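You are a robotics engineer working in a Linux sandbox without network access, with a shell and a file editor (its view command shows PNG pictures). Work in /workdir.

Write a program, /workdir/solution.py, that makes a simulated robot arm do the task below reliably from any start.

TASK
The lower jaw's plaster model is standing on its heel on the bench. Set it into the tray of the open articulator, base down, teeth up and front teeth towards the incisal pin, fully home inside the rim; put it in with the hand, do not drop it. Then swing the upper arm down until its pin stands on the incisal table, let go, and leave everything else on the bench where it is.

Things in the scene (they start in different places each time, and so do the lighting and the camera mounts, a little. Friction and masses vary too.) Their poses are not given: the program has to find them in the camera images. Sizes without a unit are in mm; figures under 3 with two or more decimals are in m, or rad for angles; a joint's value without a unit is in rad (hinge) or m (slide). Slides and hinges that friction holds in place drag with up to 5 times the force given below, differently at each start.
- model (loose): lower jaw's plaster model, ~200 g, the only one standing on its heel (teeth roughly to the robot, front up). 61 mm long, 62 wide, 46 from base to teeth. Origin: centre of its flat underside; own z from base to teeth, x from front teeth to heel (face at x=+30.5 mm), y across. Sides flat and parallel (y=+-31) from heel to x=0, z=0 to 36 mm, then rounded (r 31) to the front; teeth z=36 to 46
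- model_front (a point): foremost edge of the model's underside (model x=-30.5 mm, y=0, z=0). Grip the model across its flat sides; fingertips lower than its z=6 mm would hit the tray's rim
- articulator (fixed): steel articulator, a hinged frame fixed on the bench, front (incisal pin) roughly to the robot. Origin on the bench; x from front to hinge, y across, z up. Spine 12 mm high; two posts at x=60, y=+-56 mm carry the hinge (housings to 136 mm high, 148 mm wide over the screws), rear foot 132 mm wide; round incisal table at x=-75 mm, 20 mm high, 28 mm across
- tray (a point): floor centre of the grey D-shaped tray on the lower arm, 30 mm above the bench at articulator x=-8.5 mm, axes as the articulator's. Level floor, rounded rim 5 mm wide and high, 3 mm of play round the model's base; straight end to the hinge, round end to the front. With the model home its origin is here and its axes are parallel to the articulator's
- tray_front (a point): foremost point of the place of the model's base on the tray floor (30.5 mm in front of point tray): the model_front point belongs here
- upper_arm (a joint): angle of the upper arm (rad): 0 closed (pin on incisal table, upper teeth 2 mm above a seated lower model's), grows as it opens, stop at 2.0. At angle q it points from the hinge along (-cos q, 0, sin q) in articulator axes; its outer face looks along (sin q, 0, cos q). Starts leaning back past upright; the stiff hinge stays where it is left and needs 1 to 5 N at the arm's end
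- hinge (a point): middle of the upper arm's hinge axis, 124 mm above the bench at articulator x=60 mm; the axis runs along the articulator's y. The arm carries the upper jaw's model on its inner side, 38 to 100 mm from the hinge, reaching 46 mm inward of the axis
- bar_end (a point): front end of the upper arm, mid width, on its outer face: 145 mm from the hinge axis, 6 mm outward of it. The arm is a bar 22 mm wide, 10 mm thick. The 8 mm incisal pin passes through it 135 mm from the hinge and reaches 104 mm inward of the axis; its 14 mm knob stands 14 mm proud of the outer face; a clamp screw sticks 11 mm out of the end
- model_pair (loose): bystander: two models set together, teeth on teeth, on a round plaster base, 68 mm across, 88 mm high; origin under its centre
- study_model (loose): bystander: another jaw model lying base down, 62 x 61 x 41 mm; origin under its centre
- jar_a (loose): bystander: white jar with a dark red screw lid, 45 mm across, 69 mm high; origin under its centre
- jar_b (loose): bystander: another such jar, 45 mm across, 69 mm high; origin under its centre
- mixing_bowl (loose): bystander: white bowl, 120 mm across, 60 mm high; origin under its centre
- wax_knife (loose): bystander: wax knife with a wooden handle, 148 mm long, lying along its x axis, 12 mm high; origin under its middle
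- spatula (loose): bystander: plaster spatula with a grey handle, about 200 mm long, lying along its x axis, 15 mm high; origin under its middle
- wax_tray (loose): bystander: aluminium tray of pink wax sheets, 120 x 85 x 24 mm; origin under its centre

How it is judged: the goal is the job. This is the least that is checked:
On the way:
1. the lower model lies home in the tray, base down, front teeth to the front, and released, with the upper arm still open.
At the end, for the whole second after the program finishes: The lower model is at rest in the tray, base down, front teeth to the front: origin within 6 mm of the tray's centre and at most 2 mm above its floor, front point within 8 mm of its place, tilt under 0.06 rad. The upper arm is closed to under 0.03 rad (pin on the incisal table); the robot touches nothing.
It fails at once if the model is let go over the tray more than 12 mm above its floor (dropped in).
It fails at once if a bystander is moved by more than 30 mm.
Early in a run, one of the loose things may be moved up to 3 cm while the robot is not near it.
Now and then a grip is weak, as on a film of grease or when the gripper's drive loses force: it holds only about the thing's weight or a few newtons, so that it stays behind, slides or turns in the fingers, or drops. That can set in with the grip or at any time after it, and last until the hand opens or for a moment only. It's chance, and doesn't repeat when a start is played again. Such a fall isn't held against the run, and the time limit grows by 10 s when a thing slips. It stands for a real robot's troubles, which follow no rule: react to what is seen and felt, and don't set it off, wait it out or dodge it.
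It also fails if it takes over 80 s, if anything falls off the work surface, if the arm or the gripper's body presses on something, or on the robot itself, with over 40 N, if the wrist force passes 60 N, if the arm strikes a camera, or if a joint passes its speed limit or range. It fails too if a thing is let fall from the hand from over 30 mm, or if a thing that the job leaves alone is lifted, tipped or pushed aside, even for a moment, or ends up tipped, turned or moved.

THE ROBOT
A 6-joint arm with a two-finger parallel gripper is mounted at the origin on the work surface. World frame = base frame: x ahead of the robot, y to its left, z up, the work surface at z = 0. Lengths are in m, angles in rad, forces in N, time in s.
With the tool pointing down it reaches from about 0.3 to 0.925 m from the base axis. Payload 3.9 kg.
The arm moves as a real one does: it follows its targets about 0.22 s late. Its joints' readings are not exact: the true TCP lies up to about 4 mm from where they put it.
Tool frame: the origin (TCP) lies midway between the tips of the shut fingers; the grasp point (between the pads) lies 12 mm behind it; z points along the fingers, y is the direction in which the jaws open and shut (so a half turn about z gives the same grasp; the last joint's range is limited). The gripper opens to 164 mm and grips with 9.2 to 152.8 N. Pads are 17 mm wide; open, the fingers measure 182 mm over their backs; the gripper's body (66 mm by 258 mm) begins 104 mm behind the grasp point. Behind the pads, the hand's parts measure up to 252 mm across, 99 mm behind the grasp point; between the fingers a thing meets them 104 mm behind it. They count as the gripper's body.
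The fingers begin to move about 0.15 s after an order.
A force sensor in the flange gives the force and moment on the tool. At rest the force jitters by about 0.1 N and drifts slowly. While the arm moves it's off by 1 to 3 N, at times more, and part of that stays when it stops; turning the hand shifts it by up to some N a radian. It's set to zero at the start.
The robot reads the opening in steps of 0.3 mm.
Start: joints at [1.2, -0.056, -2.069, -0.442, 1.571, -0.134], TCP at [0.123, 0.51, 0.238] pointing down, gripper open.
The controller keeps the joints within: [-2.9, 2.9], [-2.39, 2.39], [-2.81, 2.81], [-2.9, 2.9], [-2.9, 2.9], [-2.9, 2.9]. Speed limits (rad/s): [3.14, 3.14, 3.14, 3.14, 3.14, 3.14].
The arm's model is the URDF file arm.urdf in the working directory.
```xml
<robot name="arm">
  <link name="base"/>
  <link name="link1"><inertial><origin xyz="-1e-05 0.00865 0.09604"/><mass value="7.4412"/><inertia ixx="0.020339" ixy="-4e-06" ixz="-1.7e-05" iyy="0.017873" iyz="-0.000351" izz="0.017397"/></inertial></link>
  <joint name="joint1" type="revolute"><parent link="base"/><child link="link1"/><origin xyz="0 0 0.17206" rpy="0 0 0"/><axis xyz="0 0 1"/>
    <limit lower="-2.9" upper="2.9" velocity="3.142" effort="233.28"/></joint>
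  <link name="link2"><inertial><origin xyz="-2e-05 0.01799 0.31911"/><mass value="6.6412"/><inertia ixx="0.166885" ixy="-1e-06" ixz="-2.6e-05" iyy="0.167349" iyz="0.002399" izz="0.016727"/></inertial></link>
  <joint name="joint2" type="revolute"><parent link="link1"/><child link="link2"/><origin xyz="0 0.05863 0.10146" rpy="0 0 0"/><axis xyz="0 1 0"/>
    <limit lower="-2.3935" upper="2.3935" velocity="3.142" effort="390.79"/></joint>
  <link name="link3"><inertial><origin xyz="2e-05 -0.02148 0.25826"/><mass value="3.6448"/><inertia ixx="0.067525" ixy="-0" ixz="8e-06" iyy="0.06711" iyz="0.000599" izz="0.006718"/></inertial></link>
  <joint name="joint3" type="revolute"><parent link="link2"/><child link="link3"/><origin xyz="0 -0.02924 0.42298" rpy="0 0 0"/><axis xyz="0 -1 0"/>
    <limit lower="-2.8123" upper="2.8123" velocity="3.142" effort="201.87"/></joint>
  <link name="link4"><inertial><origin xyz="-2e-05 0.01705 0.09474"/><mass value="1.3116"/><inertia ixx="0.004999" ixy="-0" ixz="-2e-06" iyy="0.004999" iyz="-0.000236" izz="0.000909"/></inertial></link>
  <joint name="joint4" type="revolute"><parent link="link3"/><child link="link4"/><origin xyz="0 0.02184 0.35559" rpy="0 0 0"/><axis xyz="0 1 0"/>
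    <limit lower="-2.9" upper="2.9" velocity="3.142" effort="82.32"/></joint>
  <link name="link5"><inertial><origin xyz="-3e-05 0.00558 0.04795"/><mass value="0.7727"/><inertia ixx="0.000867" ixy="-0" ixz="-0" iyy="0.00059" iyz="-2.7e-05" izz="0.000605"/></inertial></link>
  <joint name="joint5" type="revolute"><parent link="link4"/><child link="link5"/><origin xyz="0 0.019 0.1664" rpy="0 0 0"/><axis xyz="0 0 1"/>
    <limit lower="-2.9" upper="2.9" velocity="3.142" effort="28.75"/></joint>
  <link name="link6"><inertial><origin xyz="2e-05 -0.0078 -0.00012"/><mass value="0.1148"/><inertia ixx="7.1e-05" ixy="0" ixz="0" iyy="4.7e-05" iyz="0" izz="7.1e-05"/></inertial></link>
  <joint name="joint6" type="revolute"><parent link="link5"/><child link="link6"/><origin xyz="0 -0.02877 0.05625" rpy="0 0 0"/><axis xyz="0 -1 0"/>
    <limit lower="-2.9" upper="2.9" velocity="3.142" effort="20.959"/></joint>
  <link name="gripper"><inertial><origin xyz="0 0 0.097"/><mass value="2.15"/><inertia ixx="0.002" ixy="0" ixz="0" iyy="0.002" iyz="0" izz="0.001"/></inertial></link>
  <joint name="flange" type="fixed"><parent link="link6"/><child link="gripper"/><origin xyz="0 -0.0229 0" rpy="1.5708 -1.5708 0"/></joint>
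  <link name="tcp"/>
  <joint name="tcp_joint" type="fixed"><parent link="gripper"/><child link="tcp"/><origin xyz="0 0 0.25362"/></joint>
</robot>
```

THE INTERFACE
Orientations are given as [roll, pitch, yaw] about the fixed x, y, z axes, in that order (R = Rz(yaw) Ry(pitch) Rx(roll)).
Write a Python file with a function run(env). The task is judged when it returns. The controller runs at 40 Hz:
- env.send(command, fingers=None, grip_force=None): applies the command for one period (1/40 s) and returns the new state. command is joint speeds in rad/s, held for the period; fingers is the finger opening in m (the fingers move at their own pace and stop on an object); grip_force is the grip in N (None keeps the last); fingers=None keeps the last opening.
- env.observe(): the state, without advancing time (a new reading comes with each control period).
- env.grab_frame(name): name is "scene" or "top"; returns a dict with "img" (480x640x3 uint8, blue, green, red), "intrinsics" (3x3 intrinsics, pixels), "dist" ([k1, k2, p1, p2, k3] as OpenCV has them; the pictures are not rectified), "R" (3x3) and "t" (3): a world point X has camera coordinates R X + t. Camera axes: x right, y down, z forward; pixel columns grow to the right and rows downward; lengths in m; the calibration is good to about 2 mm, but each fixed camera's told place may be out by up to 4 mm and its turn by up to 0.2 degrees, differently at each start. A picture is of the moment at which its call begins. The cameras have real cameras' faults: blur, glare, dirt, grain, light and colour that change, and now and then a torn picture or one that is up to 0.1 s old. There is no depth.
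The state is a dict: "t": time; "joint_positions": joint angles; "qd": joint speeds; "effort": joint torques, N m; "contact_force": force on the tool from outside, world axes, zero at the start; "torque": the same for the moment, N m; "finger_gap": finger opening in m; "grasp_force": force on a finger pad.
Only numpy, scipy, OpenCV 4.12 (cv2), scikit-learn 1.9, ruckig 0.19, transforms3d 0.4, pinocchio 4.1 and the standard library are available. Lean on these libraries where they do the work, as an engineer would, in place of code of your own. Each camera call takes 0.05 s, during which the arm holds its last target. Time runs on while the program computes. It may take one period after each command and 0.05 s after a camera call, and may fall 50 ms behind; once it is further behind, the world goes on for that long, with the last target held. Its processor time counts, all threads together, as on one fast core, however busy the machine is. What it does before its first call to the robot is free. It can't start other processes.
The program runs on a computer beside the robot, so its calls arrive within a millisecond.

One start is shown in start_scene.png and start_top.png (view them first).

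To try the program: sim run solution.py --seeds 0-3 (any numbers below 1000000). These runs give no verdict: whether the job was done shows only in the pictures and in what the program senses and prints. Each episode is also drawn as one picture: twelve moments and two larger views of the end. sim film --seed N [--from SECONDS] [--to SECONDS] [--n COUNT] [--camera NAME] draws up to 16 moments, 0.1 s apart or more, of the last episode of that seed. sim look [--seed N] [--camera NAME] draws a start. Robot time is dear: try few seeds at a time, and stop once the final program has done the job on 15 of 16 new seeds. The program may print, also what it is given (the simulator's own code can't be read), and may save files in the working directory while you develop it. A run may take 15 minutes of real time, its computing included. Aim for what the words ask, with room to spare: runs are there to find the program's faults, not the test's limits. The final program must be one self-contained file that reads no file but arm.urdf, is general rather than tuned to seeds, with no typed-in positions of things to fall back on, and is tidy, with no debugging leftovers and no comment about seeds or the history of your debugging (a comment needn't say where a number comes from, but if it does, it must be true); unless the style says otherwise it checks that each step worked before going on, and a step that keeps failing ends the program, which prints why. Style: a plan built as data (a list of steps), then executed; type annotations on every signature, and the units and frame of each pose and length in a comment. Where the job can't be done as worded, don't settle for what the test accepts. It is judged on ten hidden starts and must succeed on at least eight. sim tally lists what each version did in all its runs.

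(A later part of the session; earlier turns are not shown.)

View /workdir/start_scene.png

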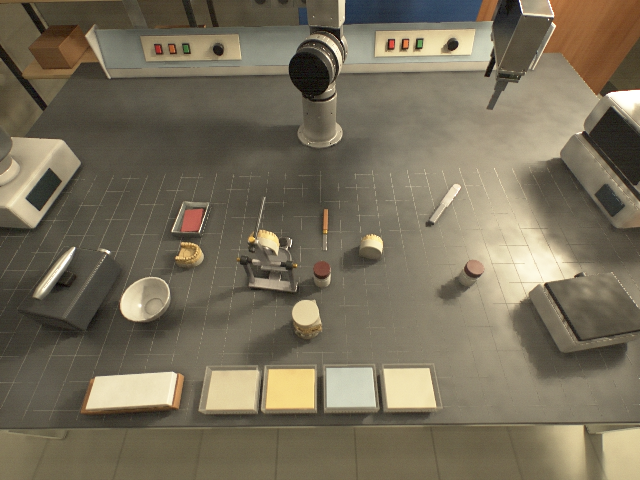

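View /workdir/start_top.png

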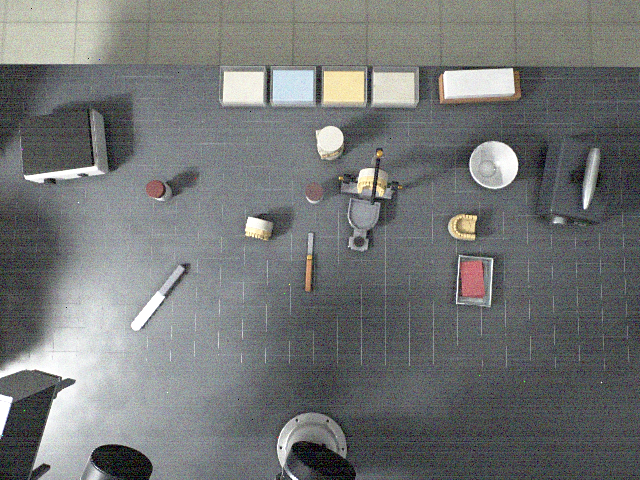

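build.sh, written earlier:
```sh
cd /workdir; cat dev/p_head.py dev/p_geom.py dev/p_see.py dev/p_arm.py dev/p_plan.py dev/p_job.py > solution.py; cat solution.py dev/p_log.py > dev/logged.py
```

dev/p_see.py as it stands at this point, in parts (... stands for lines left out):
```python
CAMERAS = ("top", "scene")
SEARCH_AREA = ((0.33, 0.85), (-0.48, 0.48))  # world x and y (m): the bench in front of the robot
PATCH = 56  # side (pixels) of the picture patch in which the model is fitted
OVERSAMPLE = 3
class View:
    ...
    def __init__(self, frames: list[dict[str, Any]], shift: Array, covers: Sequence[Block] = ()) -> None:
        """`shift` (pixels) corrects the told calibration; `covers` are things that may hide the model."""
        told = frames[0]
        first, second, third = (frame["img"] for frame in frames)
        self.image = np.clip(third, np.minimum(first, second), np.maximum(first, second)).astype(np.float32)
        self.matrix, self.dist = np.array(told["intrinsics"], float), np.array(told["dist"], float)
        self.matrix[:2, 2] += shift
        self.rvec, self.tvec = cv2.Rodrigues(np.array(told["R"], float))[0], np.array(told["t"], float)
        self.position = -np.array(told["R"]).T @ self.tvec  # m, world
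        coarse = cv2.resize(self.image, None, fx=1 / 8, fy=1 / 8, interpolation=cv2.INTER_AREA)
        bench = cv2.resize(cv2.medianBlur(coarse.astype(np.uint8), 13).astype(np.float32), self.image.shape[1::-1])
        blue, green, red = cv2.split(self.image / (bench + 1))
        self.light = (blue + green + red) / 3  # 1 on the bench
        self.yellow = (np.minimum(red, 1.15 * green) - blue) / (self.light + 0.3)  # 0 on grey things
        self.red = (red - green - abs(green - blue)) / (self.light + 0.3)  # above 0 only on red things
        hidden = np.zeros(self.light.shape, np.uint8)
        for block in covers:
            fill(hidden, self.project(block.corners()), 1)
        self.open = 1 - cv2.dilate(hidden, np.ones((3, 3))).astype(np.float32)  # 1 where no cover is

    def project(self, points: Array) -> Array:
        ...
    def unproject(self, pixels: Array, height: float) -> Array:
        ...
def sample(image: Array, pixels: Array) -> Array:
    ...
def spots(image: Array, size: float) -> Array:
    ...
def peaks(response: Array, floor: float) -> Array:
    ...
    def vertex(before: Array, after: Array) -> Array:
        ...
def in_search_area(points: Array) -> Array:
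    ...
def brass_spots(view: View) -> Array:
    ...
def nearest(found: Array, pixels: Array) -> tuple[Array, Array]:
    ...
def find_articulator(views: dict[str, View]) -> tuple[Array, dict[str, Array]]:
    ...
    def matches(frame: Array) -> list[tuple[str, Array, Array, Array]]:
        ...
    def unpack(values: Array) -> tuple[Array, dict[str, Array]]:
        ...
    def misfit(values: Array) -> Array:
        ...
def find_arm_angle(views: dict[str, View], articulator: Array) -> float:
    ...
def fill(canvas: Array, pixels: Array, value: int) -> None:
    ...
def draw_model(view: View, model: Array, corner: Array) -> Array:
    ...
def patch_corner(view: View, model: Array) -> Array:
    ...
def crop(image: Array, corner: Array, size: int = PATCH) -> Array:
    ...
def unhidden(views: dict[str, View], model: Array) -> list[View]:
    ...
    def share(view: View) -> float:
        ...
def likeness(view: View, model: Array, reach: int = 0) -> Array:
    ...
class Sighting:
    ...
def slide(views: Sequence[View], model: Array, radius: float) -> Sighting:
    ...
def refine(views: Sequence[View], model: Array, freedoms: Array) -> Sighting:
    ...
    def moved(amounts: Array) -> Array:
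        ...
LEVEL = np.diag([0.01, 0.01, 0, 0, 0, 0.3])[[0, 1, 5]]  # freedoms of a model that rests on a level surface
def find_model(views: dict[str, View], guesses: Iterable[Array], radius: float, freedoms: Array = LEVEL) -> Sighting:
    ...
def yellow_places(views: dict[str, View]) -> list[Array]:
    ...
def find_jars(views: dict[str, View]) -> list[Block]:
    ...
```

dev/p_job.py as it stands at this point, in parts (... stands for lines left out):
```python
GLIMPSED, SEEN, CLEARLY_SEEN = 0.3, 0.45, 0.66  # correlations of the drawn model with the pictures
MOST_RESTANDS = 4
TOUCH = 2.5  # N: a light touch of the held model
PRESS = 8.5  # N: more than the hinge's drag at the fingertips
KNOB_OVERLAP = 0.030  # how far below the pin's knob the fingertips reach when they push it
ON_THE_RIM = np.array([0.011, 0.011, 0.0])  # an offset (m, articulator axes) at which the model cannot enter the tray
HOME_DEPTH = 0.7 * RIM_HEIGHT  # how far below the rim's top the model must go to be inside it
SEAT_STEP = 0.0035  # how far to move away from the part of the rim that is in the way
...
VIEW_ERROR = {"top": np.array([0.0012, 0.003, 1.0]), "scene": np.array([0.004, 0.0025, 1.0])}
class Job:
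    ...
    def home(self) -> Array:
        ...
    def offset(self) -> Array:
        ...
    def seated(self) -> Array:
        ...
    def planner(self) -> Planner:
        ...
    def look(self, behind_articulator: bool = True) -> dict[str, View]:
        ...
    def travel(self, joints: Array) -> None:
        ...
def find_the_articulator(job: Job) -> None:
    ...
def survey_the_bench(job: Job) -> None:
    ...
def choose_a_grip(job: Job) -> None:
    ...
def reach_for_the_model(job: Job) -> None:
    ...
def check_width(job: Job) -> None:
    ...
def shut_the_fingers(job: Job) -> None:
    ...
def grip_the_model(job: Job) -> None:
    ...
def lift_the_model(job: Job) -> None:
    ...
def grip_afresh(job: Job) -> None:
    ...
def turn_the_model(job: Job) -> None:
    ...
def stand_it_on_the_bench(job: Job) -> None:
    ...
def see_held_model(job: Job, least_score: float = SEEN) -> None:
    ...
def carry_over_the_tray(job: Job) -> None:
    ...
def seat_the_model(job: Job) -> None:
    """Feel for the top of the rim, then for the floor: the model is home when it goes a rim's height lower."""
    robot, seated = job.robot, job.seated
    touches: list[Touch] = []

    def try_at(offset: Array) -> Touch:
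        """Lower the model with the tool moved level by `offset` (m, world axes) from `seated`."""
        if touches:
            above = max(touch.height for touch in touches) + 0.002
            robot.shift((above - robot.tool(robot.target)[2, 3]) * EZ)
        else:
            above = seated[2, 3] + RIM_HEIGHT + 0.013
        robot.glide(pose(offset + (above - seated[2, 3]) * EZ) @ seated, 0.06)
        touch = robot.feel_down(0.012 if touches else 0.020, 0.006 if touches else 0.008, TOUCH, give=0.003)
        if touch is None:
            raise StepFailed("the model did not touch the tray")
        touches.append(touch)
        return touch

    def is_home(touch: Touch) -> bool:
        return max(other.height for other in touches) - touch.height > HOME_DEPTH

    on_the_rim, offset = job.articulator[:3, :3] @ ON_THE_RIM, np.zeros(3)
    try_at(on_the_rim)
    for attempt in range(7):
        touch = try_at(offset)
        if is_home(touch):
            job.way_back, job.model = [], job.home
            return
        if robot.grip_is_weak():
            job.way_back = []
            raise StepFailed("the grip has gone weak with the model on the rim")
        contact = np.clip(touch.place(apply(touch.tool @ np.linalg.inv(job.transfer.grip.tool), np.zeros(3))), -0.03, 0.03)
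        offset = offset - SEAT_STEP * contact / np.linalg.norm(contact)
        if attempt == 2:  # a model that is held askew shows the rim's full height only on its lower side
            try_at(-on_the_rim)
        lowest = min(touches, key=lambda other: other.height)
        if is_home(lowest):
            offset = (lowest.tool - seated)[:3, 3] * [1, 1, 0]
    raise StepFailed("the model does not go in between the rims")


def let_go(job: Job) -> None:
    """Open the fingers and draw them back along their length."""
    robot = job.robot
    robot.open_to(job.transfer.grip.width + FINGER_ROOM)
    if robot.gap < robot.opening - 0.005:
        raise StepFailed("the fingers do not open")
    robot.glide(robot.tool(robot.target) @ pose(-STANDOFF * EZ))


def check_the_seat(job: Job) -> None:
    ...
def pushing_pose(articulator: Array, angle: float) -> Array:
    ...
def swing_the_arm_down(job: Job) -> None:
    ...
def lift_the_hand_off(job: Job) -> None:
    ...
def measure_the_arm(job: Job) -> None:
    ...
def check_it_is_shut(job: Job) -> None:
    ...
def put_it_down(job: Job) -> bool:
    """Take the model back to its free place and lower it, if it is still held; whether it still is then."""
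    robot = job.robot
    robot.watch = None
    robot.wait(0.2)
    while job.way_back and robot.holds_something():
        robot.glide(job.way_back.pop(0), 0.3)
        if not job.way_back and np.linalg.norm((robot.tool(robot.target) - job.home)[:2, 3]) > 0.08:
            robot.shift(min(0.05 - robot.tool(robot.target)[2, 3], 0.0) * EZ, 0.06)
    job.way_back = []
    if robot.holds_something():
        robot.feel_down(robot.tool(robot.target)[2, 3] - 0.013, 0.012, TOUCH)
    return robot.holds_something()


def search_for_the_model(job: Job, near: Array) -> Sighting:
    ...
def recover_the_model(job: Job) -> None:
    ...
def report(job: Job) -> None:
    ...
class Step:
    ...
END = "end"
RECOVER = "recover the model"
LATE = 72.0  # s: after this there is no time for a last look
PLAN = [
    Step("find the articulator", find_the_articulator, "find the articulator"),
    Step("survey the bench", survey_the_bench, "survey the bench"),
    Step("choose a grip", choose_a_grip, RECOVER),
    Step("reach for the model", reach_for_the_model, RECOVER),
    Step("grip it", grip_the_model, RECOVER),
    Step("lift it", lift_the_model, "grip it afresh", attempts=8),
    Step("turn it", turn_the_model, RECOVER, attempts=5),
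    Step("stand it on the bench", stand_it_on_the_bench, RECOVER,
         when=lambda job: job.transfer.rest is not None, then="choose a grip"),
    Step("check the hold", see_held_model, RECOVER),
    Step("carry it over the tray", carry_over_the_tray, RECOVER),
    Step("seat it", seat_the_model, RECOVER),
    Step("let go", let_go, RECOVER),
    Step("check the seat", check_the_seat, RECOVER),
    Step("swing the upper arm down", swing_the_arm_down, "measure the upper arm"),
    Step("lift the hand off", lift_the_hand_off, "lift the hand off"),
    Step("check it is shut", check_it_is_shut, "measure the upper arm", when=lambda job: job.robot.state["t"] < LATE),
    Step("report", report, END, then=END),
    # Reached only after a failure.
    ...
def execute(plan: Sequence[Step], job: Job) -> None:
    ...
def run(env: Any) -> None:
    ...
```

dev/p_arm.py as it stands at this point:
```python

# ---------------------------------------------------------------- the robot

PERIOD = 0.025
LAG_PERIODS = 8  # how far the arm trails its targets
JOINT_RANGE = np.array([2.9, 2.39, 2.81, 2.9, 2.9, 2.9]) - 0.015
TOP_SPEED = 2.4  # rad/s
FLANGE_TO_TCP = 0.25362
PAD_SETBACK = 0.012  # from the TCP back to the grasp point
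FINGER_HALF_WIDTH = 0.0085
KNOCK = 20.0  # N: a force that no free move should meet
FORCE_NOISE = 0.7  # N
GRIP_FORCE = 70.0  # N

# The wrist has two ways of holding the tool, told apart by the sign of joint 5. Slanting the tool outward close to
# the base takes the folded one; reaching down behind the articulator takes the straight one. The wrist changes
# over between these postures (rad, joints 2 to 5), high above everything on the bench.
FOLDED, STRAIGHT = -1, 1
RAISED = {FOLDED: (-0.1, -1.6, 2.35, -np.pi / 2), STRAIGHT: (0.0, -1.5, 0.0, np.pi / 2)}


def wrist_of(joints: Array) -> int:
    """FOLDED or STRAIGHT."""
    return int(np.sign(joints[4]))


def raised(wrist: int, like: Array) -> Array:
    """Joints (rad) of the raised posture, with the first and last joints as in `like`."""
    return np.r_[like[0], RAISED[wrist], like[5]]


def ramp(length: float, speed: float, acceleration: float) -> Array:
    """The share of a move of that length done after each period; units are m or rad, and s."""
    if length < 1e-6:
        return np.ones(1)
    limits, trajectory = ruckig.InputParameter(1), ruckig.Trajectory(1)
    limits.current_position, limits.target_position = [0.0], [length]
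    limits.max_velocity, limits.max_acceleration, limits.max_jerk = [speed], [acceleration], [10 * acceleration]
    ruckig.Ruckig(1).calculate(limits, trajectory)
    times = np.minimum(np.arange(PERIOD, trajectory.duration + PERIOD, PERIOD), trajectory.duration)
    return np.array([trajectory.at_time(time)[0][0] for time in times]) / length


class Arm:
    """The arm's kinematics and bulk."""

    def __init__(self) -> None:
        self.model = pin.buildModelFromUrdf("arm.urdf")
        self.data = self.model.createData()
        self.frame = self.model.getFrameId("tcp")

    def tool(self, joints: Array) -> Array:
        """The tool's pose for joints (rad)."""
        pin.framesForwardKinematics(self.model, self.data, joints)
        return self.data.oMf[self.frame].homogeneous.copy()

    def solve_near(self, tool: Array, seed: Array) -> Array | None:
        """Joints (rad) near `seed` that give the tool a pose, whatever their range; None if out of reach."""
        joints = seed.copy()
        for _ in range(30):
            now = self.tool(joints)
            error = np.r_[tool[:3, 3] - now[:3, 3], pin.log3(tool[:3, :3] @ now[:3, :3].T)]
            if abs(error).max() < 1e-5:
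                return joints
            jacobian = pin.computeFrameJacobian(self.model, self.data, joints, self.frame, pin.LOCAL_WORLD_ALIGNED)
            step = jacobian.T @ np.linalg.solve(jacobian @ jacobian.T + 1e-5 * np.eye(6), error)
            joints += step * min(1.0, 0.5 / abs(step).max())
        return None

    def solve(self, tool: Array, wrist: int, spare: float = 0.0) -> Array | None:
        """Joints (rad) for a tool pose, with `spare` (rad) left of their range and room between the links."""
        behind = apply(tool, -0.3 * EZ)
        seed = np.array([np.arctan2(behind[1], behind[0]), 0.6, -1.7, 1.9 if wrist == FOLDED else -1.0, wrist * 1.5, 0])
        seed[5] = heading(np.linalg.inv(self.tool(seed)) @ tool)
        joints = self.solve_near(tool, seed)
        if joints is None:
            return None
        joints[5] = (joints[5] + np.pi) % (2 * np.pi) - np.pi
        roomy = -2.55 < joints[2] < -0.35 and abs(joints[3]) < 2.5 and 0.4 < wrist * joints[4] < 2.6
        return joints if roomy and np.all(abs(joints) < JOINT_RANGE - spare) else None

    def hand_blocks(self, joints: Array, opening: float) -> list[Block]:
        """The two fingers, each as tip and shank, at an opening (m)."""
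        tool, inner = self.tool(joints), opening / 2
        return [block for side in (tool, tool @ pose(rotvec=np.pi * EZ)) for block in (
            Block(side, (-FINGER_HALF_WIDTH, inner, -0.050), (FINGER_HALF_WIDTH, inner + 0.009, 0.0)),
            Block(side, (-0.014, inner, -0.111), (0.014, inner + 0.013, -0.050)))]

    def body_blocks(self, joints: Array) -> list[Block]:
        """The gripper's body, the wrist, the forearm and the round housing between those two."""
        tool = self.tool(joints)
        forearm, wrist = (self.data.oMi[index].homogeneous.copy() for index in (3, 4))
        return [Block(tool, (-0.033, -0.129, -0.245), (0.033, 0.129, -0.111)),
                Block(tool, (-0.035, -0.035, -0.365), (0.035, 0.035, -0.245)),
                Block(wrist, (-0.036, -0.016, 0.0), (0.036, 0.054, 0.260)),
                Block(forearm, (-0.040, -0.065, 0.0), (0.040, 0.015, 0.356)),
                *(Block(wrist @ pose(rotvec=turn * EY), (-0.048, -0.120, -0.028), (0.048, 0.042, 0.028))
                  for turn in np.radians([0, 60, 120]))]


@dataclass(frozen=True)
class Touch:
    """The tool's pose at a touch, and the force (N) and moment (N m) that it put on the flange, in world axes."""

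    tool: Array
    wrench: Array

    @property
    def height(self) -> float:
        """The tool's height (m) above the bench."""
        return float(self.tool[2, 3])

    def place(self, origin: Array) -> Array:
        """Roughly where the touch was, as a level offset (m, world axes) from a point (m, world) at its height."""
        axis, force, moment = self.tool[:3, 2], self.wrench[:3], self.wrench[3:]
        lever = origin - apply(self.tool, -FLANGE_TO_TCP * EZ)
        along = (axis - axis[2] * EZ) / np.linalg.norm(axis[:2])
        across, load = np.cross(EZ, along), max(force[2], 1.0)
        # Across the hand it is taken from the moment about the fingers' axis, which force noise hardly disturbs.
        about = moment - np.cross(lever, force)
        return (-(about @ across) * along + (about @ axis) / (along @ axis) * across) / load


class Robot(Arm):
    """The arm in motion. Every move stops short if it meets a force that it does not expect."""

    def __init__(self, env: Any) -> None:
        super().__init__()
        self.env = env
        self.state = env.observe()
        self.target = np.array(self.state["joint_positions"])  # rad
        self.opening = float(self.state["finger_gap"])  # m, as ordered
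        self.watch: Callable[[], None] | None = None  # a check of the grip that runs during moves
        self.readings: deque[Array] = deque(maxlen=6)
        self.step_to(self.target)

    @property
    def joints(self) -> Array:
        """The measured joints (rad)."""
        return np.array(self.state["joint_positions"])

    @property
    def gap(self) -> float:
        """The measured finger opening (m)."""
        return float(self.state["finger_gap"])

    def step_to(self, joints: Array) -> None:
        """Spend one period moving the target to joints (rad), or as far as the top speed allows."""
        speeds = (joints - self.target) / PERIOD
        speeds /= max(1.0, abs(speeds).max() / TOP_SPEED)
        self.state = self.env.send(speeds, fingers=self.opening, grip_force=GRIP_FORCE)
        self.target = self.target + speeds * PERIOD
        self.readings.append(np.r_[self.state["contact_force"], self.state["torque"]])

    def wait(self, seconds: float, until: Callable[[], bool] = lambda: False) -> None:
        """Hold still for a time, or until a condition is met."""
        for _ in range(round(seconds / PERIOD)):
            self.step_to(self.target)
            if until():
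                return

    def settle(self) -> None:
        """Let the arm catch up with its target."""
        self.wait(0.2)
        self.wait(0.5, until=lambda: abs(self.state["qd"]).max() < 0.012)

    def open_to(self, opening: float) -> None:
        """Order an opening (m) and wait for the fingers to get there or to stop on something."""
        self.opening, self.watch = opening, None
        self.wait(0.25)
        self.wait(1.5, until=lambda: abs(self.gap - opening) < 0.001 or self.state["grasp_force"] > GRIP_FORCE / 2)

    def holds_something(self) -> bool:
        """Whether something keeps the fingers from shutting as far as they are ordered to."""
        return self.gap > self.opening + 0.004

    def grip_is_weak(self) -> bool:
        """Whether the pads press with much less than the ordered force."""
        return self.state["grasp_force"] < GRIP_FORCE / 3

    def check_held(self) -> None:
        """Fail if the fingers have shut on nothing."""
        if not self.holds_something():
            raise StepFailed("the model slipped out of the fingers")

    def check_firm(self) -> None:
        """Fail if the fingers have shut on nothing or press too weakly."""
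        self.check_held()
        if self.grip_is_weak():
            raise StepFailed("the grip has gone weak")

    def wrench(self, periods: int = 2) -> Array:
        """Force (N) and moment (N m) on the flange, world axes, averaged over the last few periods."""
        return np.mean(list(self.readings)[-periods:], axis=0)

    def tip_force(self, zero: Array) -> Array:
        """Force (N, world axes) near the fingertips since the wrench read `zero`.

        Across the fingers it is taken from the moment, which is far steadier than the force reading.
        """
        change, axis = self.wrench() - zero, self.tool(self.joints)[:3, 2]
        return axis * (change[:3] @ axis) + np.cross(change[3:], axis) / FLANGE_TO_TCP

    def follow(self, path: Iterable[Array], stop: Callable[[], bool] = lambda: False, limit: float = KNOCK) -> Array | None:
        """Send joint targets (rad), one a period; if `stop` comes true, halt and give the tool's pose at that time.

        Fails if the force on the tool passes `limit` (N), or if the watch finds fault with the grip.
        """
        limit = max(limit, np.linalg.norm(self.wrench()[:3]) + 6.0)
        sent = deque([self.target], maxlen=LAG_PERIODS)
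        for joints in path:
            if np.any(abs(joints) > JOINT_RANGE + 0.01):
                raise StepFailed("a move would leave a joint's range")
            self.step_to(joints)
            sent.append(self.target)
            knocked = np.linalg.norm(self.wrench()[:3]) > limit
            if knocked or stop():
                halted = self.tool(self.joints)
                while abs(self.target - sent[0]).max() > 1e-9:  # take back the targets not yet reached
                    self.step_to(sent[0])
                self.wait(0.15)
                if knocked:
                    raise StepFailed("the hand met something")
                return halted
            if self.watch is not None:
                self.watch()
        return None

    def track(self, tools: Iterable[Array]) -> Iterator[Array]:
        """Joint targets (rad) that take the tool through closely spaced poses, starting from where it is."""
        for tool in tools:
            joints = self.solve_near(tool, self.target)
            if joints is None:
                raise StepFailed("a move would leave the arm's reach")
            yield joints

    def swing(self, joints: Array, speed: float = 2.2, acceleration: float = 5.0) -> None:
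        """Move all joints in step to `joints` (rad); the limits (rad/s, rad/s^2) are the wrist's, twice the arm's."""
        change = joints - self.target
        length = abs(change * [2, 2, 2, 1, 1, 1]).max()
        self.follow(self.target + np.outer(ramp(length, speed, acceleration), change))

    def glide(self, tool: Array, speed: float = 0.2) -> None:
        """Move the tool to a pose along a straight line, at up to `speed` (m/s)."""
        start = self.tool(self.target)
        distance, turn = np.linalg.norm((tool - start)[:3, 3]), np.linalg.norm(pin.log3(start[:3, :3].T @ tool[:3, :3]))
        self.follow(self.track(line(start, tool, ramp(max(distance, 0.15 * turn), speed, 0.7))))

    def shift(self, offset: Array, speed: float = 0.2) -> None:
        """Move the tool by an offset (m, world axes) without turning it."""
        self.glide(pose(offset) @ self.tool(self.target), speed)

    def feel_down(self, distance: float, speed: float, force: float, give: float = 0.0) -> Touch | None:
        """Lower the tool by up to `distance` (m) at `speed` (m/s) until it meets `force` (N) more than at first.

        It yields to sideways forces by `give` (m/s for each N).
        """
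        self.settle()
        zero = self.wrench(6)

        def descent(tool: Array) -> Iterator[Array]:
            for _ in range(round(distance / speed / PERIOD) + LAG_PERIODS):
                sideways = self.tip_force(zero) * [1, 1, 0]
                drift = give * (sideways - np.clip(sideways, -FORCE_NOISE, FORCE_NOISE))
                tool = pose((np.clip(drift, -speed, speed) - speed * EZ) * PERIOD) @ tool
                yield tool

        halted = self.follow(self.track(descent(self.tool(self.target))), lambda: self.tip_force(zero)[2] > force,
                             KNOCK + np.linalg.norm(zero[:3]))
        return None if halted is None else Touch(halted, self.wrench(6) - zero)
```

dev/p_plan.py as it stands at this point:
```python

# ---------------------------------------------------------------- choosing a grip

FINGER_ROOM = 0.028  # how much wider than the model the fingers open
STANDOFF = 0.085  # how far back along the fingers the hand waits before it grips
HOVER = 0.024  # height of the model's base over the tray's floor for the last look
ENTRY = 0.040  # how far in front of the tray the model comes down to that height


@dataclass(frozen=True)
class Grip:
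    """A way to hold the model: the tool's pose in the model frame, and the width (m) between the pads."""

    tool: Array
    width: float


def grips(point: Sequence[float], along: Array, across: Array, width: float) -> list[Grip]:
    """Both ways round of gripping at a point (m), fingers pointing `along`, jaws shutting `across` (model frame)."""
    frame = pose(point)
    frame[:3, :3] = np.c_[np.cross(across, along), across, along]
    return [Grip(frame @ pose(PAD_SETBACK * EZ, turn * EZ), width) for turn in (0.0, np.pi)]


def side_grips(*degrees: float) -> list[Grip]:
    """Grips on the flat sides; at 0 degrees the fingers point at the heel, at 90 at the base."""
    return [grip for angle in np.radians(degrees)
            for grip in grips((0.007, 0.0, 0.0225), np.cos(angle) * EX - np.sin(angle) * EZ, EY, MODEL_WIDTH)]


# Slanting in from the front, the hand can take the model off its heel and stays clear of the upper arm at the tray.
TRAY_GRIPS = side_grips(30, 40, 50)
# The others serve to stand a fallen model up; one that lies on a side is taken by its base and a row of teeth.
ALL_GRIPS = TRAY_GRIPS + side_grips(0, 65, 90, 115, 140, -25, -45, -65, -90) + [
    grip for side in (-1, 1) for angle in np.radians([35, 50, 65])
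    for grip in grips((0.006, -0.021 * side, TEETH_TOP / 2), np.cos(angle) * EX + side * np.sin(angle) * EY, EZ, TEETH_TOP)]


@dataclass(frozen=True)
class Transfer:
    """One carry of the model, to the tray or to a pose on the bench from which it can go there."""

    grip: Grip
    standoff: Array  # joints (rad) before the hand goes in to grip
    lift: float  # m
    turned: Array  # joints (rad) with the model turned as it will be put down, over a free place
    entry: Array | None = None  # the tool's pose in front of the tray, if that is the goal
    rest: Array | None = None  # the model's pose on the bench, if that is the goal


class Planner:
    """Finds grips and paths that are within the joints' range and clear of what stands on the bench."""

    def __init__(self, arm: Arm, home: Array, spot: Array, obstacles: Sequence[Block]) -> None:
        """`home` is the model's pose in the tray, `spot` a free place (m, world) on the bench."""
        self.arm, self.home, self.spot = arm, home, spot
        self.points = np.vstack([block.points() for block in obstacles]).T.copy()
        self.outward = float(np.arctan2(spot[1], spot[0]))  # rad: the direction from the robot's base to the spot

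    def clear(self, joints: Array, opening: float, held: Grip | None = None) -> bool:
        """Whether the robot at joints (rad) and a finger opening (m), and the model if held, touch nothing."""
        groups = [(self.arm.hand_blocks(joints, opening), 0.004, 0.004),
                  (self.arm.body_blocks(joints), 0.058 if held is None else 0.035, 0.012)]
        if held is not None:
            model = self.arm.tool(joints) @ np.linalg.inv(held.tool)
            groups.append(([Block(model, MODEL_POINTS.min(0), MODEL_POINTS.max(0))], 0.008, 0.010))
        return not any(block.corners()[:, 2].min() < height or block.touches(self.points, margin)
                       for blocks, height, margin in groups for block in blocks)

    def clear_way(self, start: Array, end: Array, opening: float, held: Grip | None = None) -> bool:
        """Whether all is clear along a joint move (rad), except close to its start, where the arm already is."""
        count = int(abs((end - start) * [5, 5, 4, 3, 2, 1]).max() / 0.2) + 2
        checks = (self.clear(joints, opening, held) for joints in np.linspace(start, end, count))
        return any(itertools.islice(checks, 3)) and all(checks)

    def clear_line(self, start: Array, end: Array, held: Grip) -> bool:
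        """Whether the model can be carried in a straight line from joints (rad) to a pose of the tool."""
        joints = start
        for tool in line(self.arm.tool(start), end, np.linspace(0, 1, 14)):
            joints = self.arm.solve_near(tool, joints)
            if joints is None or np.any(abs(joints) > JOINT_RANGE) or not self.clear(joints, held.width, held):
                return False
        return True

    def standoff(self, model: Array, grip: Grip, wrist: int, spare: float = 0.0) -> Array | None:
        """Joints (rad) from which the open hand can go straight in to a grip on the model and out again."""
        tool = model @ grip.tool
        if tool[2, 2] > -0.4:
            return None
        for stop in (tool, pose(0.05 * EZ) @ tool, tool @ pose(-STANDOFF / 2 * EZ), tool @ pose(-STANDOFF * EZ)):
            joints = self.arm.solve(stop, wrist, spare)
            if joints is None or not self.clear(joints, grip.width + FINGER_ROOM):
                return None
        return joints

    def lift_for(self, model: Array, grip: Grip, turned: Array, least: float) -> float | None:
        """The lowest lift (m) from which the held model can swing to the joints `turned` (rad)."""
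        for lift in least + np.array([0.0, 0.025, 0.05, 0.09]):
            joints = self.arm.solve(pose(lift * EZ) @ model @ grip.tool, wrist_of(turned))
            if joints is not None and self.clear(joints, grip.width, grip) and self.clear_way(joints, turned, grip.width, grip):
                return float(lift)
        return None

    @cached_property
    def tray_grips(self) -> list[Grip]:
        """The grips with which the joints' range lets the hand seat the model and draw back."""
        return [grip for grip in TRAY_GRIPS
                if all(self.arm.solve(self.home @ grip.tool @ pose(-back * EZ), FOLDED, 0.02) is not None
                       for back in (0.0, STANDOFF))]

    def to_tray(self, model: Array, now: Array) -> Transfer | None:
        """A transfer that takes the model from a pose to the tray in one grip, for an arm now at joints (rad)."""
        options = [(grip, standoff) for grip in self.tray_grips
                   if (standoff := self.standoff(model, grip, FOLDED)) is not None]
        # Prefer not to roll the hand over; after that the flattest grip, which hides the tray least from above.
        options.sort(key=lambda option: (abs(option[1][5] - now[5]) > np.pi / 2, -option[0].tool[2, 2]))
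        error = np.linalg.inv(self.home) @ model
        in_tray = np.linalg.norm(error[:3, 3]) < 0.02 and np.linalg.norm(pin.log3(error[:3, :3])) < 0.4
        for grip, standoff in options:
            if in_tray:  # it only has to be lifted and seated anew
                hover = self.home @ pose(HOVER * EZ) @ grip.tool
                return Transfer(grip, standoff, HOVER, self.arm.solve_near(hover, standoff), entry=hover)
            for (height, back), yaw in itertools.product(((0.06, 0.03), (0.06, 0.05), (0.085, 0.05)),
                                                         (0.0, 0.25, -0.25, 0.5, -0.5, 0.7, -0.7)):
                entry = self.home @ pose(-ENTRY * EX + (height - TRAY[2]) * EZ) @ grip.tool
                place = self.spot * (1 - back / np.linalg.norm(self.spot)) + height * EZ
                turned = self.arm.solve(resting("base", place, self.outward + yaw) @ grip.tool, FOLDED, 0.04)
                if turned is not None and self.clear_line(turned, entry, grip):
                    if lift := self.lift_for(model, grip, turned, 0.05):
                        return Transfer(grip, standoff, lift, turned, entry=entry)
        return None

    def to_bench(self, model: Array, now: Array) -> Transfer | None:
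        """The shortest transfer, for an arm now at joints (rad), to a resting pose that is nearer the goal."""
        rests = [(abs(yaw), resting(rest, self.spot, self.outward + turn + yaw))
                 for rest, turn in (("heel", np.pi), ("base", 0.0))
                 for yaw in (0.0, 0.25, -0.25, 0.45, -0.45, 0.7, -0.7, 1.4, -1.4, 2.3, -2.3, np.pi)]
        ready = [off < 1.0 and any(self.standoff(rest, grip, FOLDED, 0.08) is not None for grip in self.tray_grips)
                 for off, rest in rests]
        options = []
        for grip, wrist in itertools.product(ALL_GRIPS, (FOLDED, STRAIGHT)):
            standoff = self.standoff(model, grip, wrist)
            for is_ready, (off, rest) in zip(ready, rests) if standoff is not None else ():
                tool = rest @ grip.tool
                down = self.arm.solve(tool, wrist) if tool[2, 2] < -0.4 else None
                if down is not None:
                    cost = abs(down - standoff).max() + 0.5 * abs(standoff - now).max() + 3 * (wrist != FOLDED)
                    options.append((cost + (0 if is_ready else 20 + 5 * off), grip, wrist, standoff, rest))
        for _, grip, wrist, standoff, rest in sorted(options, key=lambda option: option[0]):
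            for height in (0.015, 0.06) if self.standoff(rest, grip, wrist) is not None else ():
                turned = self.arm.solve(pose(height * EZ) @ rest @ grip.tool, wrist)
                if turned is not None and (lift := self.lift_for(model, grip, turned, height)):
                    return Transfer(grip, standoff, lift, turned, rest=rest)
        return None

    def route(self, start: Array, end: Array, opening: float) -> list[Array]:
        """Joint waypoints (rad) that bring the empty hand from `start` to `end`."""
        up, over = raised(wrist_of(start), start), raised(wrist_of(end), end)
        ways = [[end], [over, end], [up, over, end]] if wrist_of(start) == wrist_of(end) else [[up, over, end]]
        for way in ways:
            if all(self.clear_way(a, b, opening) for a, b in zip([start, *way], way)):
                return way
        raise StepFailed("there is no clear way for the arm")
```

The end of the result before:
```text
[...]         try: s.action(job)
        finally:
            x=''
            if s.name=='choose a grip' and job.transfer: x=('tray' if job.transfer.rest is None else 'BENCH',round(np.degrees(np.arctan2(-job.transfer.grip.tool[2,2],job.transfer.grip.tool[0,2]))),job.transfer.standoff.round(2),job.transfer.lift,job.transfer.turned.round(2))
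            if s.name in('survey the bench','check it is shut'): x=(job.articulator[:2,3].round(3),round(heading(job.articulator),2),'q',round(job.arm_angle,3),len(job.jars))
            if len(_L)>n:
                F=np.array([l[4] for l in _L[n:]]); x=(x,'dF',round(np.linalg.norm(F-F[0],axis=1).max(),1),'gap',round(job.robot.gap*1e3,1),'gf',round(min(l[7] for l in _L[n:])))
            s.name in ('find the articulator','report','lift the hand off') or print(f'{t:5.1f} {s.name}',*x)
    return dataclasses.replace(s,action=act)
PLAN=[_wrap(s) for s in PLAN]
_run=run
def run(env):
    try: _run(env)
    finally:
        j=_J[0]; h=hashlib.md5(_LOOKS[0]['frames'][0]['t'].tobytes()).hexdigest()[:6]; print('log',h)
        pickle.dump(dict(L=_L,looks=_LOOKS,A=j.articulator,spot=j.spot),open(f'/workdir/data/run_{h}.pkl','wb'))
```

```bash
cd /workdir && cat > /tmp/e.py <<'EOF'
exec(open('dev/sub.py').read())
sub('p_see.py',('''        self.yellow = (np.minimum(red, 1.15 * green) - blue) / (self.light + 0.3)  # 0 on grey things
''','''        balanced = (np.minimum(red, 1.15 * green) - blue) / (self.light + 0.3)
        # Where the picture is overexposed, dividing by the bench's colour would take the yellow away.
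        raw_blue, raw_green, raw_red = cv2.split(self.image)
        raw = 3 * (np.minimum(raw_red, raw_green) - raw_blue) / (raw_blue + raw_green + raw_red + 120)
        burnt = np.clip((np.maximum(raw_red, raw_green) - 235) / 15, 0, 1)
        self.yellow = balanced + burnt * (raw - balanced)  # 0 on grey things
'''))
between('p_job.py','''    on_the_rim, offset = job.art''','''def let_go''','''    def way_in(touch: Touch) -> Array:
        """The level direction (world axes) in which the rim's slope pushes the model, and away from where it bears."""
        bearing = touch.place(apply(touch.tool @ np.linalg.inv(job.transfer.grip.tool), np.zeros(3)))
        trust = np.clip(touch.wrench[2] / 9.0, 0.0, 1.0) ** 2  # a light touch is hard to place
        way = 3 * (touch.slope - touches[0].slope) - trust * np.clip(bearing / (MODEL_WIDTH / 2), -1, 1)
        return way / np.linalg.norm(way)

    on_the_rim, offset, went_back = job.articulator[:3, :3] @ ON_THE_RIM, np.zeros(3), False
    try_at(on_the_rim)
    for attempt in range(7):
        touch = try_at(offset)
        check_width(job)
        if is_home(touch):
            job.way_back, job.model = [], job.home
            return
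        if robot.grip_is_weak():
            job.way_back = []
            raise StepFailed("the grip has gone weak with the model on the rim")
        offset = offset + SEAT_STEP * way_in(touch)
        if attempt == 2:  # a model that is held askew shows the rim's full height only on its lower side
            try_at(-on_the_rim)
        lowest = min(touches, key=lambda other: other.height)
        if is_home(lowest) and not went_back:
            offset, went_back = (lowest.tool - seated)[:3, 3] * [1, 1, 0], True
    raise StepFailed("the model does not go in between the rims")


''')
sub('p_arm.py',('''    def place(self, origin''','''    @property
    def slope(self) -> Array:
        """The level part of the force (world axes) for each N that it pushes up."""
        return self.wrench[:3] * [1, 1, 0] / max(self.wrench[2], 1.0)

    def place(self, origin'''))
sub('p_job.py',('''        if not job.way_back and np.linalg.norm((robot.tool(robot.target) - job.home)[:2, 3]) > 0.08:
            robot.shift(min(0.05 - robot.tool(robot.target)[2, 3], 0.0) * EZ, 0.06)
''','''        tool = robot.tool(robot.target)
        if not job.way_back and robot.holds_something() and np.linalg.norm((tool - job.home)[:2, 3]) > 0.08:
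            robot.shift(min(0.05 - tool[2, 3], 0.0) * EZ, 0.06)
'''))
sub('p_plan.py',('''        ready = [off < 1.0 and any(self.standoff(rest, grip, FOLDED, 0.08) is not None for grip in self.tray_grips)
                 for off, rest in rests]
''','''        ready = [off < 1.0 and self.leads_to_tray(rest) for off, rest in rests]
'''),('''    def to_bench(self''','''    def leads_to_tray(self, rest: Array) -> bool:
        """Whether a grip for the tray can take the model from a resting pose, even if it comes to lie a little off."""
        nearby = [pose(shift * EY) @ pose(self.spot, yaw * EZ) @ pose(-self.spot) @ rest
                  for shift, yaw in ((0.0, 0.0), (0.005, -0.06), (-0.005, 0.06), (0.005, 0.06), (-0.005, -0.06))]
        return any(all(self.standoff(model, grip, FOLDED, 0.02) is not None for model in nearby)
                   for grip in self.tray_grips)

    def to_bench(self'''))
EOF
python3 /tmp/e.py && sh dev/build.sh && cat dev/t11.py && OMP_NUM_THREADS=1 python3 dev/t10.py 2>&1 | tail -40
```

```text
import sys,glob; sys.path.insert(0,'dev')
from tplan import *
from collections import Counter
rng=np.random.default_rng(int(sys.argv[3]) if len(sys.argv)>3 else 0);mode=sys.argv[1];C=Counter();st=pickle.load(open('data/s0.pkl','rb'))
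for n in range(int(sys.argv[2])):
    j=Job(Robot(Env(st)));r=j.robot;s=rng.choice([-1,1]);U=rng.uniform
    j.articulator=pose([U(.535,.612),s*U(.118,.207),0],U(-.26,.26)*EZ);j.arm_angle=U(1.58,1.86)
    a=U(0,6.3);j.spot=np.array([U(.52,.595),-s*U(.115,.205),0])+U(.015,.03)*np.array([np.cos(a),np.sin(a),0])
    j.jars=[Block(pose([U(.605,.64),U(-.015,.015),.069]),(-.0225,-.0225,-.069),(.0225,.0225,0)),Block(pose([U(.38,.45),U(-.42,-.37),.069]),(-.0225,-.0225,-.069),(.0225,.0225,0)),Block(pose([U(.62,.7),U(.34,.4),.069]),(-.0225,-.0225,-.069),(.0225,.0225,0))]
    rest='heel'
    if mode=='start': j.model=resting('heel',j.spot,np.pi+U(-.28,.28))
    elif mode=='tray': j.model=j.home@pose([U(-.005,.005),U(-.005,.005),.0025],U(-.1,.1)*EZ); rest='tray'
    else: rest=rng.choice(list(RESTS)); j.model=resting(rest,j.spot+[U(-.05,.01),U(-.03,.03),0],U(-np.pi,np.pi))
    if mode!='start': r.target=raised(FOLDED,np.array([np.arctan2(*j.spot[1::-1]),0,0,0,0,0]));r.env.q=r.target.copy()
    def at(q): r.target=q.copy();r.env.q=q.copy();r.step_to(q)
    where='';t=time.process_time()
    try:
        while True:
            where='choose';choose_a_grip(j);T=j.transfer;where='travel';r.opening=T.grip.width+FINGER_ROOM;j.travel(T.standoff)
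            where='move';r.glide(j.model@T.grip.tool);lift_the_model(j);r.swing(T.turned)
            if T.rest is None: break
            j.restands+=1;r.glide(T.rest@T.grip.tool);j.model=T.rest;let_go(j)
        where='tray';r.glide(T.entry)
        for o in ([.008,-.005,.024],[.018,.006,.012],[-.008,-.016,.012],[.006,-.004,0]): r.glide(pose(o)@j.seated)
        where='letgo';let_go(j);where='raise';j.travel(raised(FOLDED,r.target));where='close'
        try: swing_the_arm_down(j)
        except StepFailed as e:
            if 'did not stop' not in str(e): raise
        C[rest,j.restands]+=1
    except StepFailed as e:
        C[rest,'FAIL',where]+=1;print(rest,where,j.restands,e,j.articulator[:2,3].round(3),round(heading(j.articulator),2),round(j.arm_angle,2),apply(j.model,MODEL_CENTRE).round(3),r.target.round(2))
print(sorted(C.items(),key=str))
078b48 [ 0.592 -0.138] 0.2 1.66 [-1.   0.3 -1.   0.8] 0.76 [0.544 0.14 ] -0.08 [[0.61, 0.0]] tray 30
26956e [0.582 0.145] 0.04 1.61 [1.1 0.3 0.9 0.8] 0.79 [ 0.559 -0.134] -0.07 [[0.62, -0.01]] tray 30
2702e7 [0.604 0.182] -0.18 1.82 [-0.7 -1.  -1.3 -0.5] 0.8 [ 0.571 -0.191] -0.26 [[0.61, 0.01]] tray 30
35f6bb [0.586 0.155] 0.12 1.78 [0.6 0.6 0.5 1.4] 0.83 [ 0.555 -0.203] 0.24 [[0.61, 0.01]] tray 30
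391708 [0.549 0.133] 0.08 1.64 [ 0.7 -0.8  0.7 -1. ] 0.82 [ 0.573 -0.198] 0.24 [[0.63, -0.01]] tray 30
4405c2 [ 0.553 -0.132] -0.16 1.79 [-0.9 -0.7 -0.9 -1.2] 0.8 [0.569 0.131] -0.12 [[0.63, 0.0]] tray 30
4777fc [0.544 0.138] 0.21 1.6 [-0.3 -2.  -0.3 -2. ] 0.87 [ 0.541 -0.156] 0.15 [[0.62, 0.01]] tray 30
4df58f [0.55  0.193] 0.23 1.69 [-1.2  0.2 -1.   1. ] 0.87 [ 0.554 -0.15 ] 0.02 [[0.63, -0.01]] tray 30
4df6d5 [ 0.605 -0.191] -0.02 1.61 [ 0.3 -0.6  0.4 -0.5] 0.83 [0.587 0.127] -0.15 [[0.62, 0.0]] tray 30
50b693 [0.541 0.2  ] 0.24 1.62 [ 1.1 -0.1  0.8 -0.3] 0.74 [ 0.529 -0.193] 0.19 [[0.62, 0.01]] tray 30
590bed [ 0.588 -0.123] 0.12 1.67 [ 1.4 -1.2  1.7 -0.7] 0.77 [0.579 0.186] 0.03 [[0.61, -0.01]] tray 30
5b299a [ 0.582 -0.186] -0.09 1.82 [ 1.6 -0.3  2.3  0.2] 0.73 [0.558 0.187] -0.02 [[0.62, 0.0]] tray 30
5bd7c8 [0.598 0.167] -0.23 1.64 [ 1.9 -0.2  1.2 -0.1] 0.83 [ 0.588 -0.158] 0.19 [[0.63, -0.0]] tray 30
5c8d31 [0.551 0.168] -0.09 1.65 [-0.1 -1.7 -0.5 -1. ] 0.83 [ 0.568 -0.162] 0.01 [[0.63, 0.0]] tray 40
68c685 [ 0.541 -0.194] 0.16 1.69 [-1.   0.4 -0.8  0.4] 0.71 [0.571 0.168] -0.05 [[0.63, 0.0]] tray 30
6cce59 [0.598 0.133] -0.06 1.73 [-0.9 -0.6 -1.1 -0.2] 0.86 [ 0.552 -0.174] -0.07 [[0.62, -0.01]] tray 30
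80cf66 [0.586 0.204] 0.01 1.66 [-0.8 -1.8 -1.4 -1.7] 0.76 [ 0.548 -0.179] 0.01 [[0.63, 0.01]] tray 30
8eb152 [0.596 0.134] -0.14 1.81 [0.7 0.5 0.6 1.1] 0.84 [ 0.575 -0.156] -0.24 [[0.61, -0.01]] BENCH 30
8f190d [ 0.545 -0.153] -0.05 1.68 [-0.  -0.4  0.1 -0.2] 0.73 [0.565 0.157] 0.15 [[0.62, -0.01]] tray 30
a762d3 [ 0.58  -0.149] 0.1 1.62 [ 0.9 -0.1  1.3 -0.2] 0.82 [0.568 0.132] 0.0 [[0.63, -0.0]] tray 30
ab01f8 [0.549 0.191] -0.23 1.76 [-1.   0.3 -1.8  0.9] 0.84 [ 0.526 -0.155] -0.13 [[0.64, 0.01]] tray 30
ab9f28 [ 0.575 -0.198] -0.15 1.79 [-0.6 -0.1 -0.6  0.3] 0.64 [0.583 0.192] 0.24 [[0.63, 0.0]] tray 40
be0a45 [ 0.562 -0.128] 0.04 1.65 [ 0.2 -0.   0.2  0.6] 0.66 [0.587 0.15 ] -0.08 [[0.63, -0.0]] tray 30
bf742d [0.545 0.133] 0.06 1.75 [ 0.5 -1.3  0.2 -1.2] 0.8 [ 0.552 -0.116] -0.18 [[0.62, 0.01]] BENCH 30
ca4687 [ 0.554 -0.131] -0.0 1.7 [-0.1  0.6 -0.   2. ] 0.74 [0.581 0.159] 0.13 [[0.63, -0.0]] tray 30
d175d0 [0.596 0.177] -0.18 1.78 [ 0.   0.8 -0.3  1.4] 0.84 [ 0.544 -0.137] -0.05 [[0.63, 0.0]] tray 30
db541f [0.6   0.122] 0.08 1.74 [ 0.7 -0.1  0.5  0. ] 0.71 [ 0.561 -0.156] -0.09 [[0.61, 0.01]] tray 30
f1a6d0 [ 0.601 -0.191] 0.18 1.7 [-1.9 -1.  -1.3 -0.6] 0.7 [0.543 0.138] 0.22 [[0.64, 0.0]] tray 30
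f1b8ce [0.599 0.171] -0.07 1.74 [ 1.2 -0.8  0.7 -0.7] 0.85 [ 0.536 -0.198] 0.19 [[0.63, 0.01]] tray 30
f283ed [0.599 0.158] -0.15 1.62 [ 0.1  0.1 -0.2  0.3] 0.85 [ 0.526 -0.143] 0.19 [[0.63, 0.0]] tray 40
```

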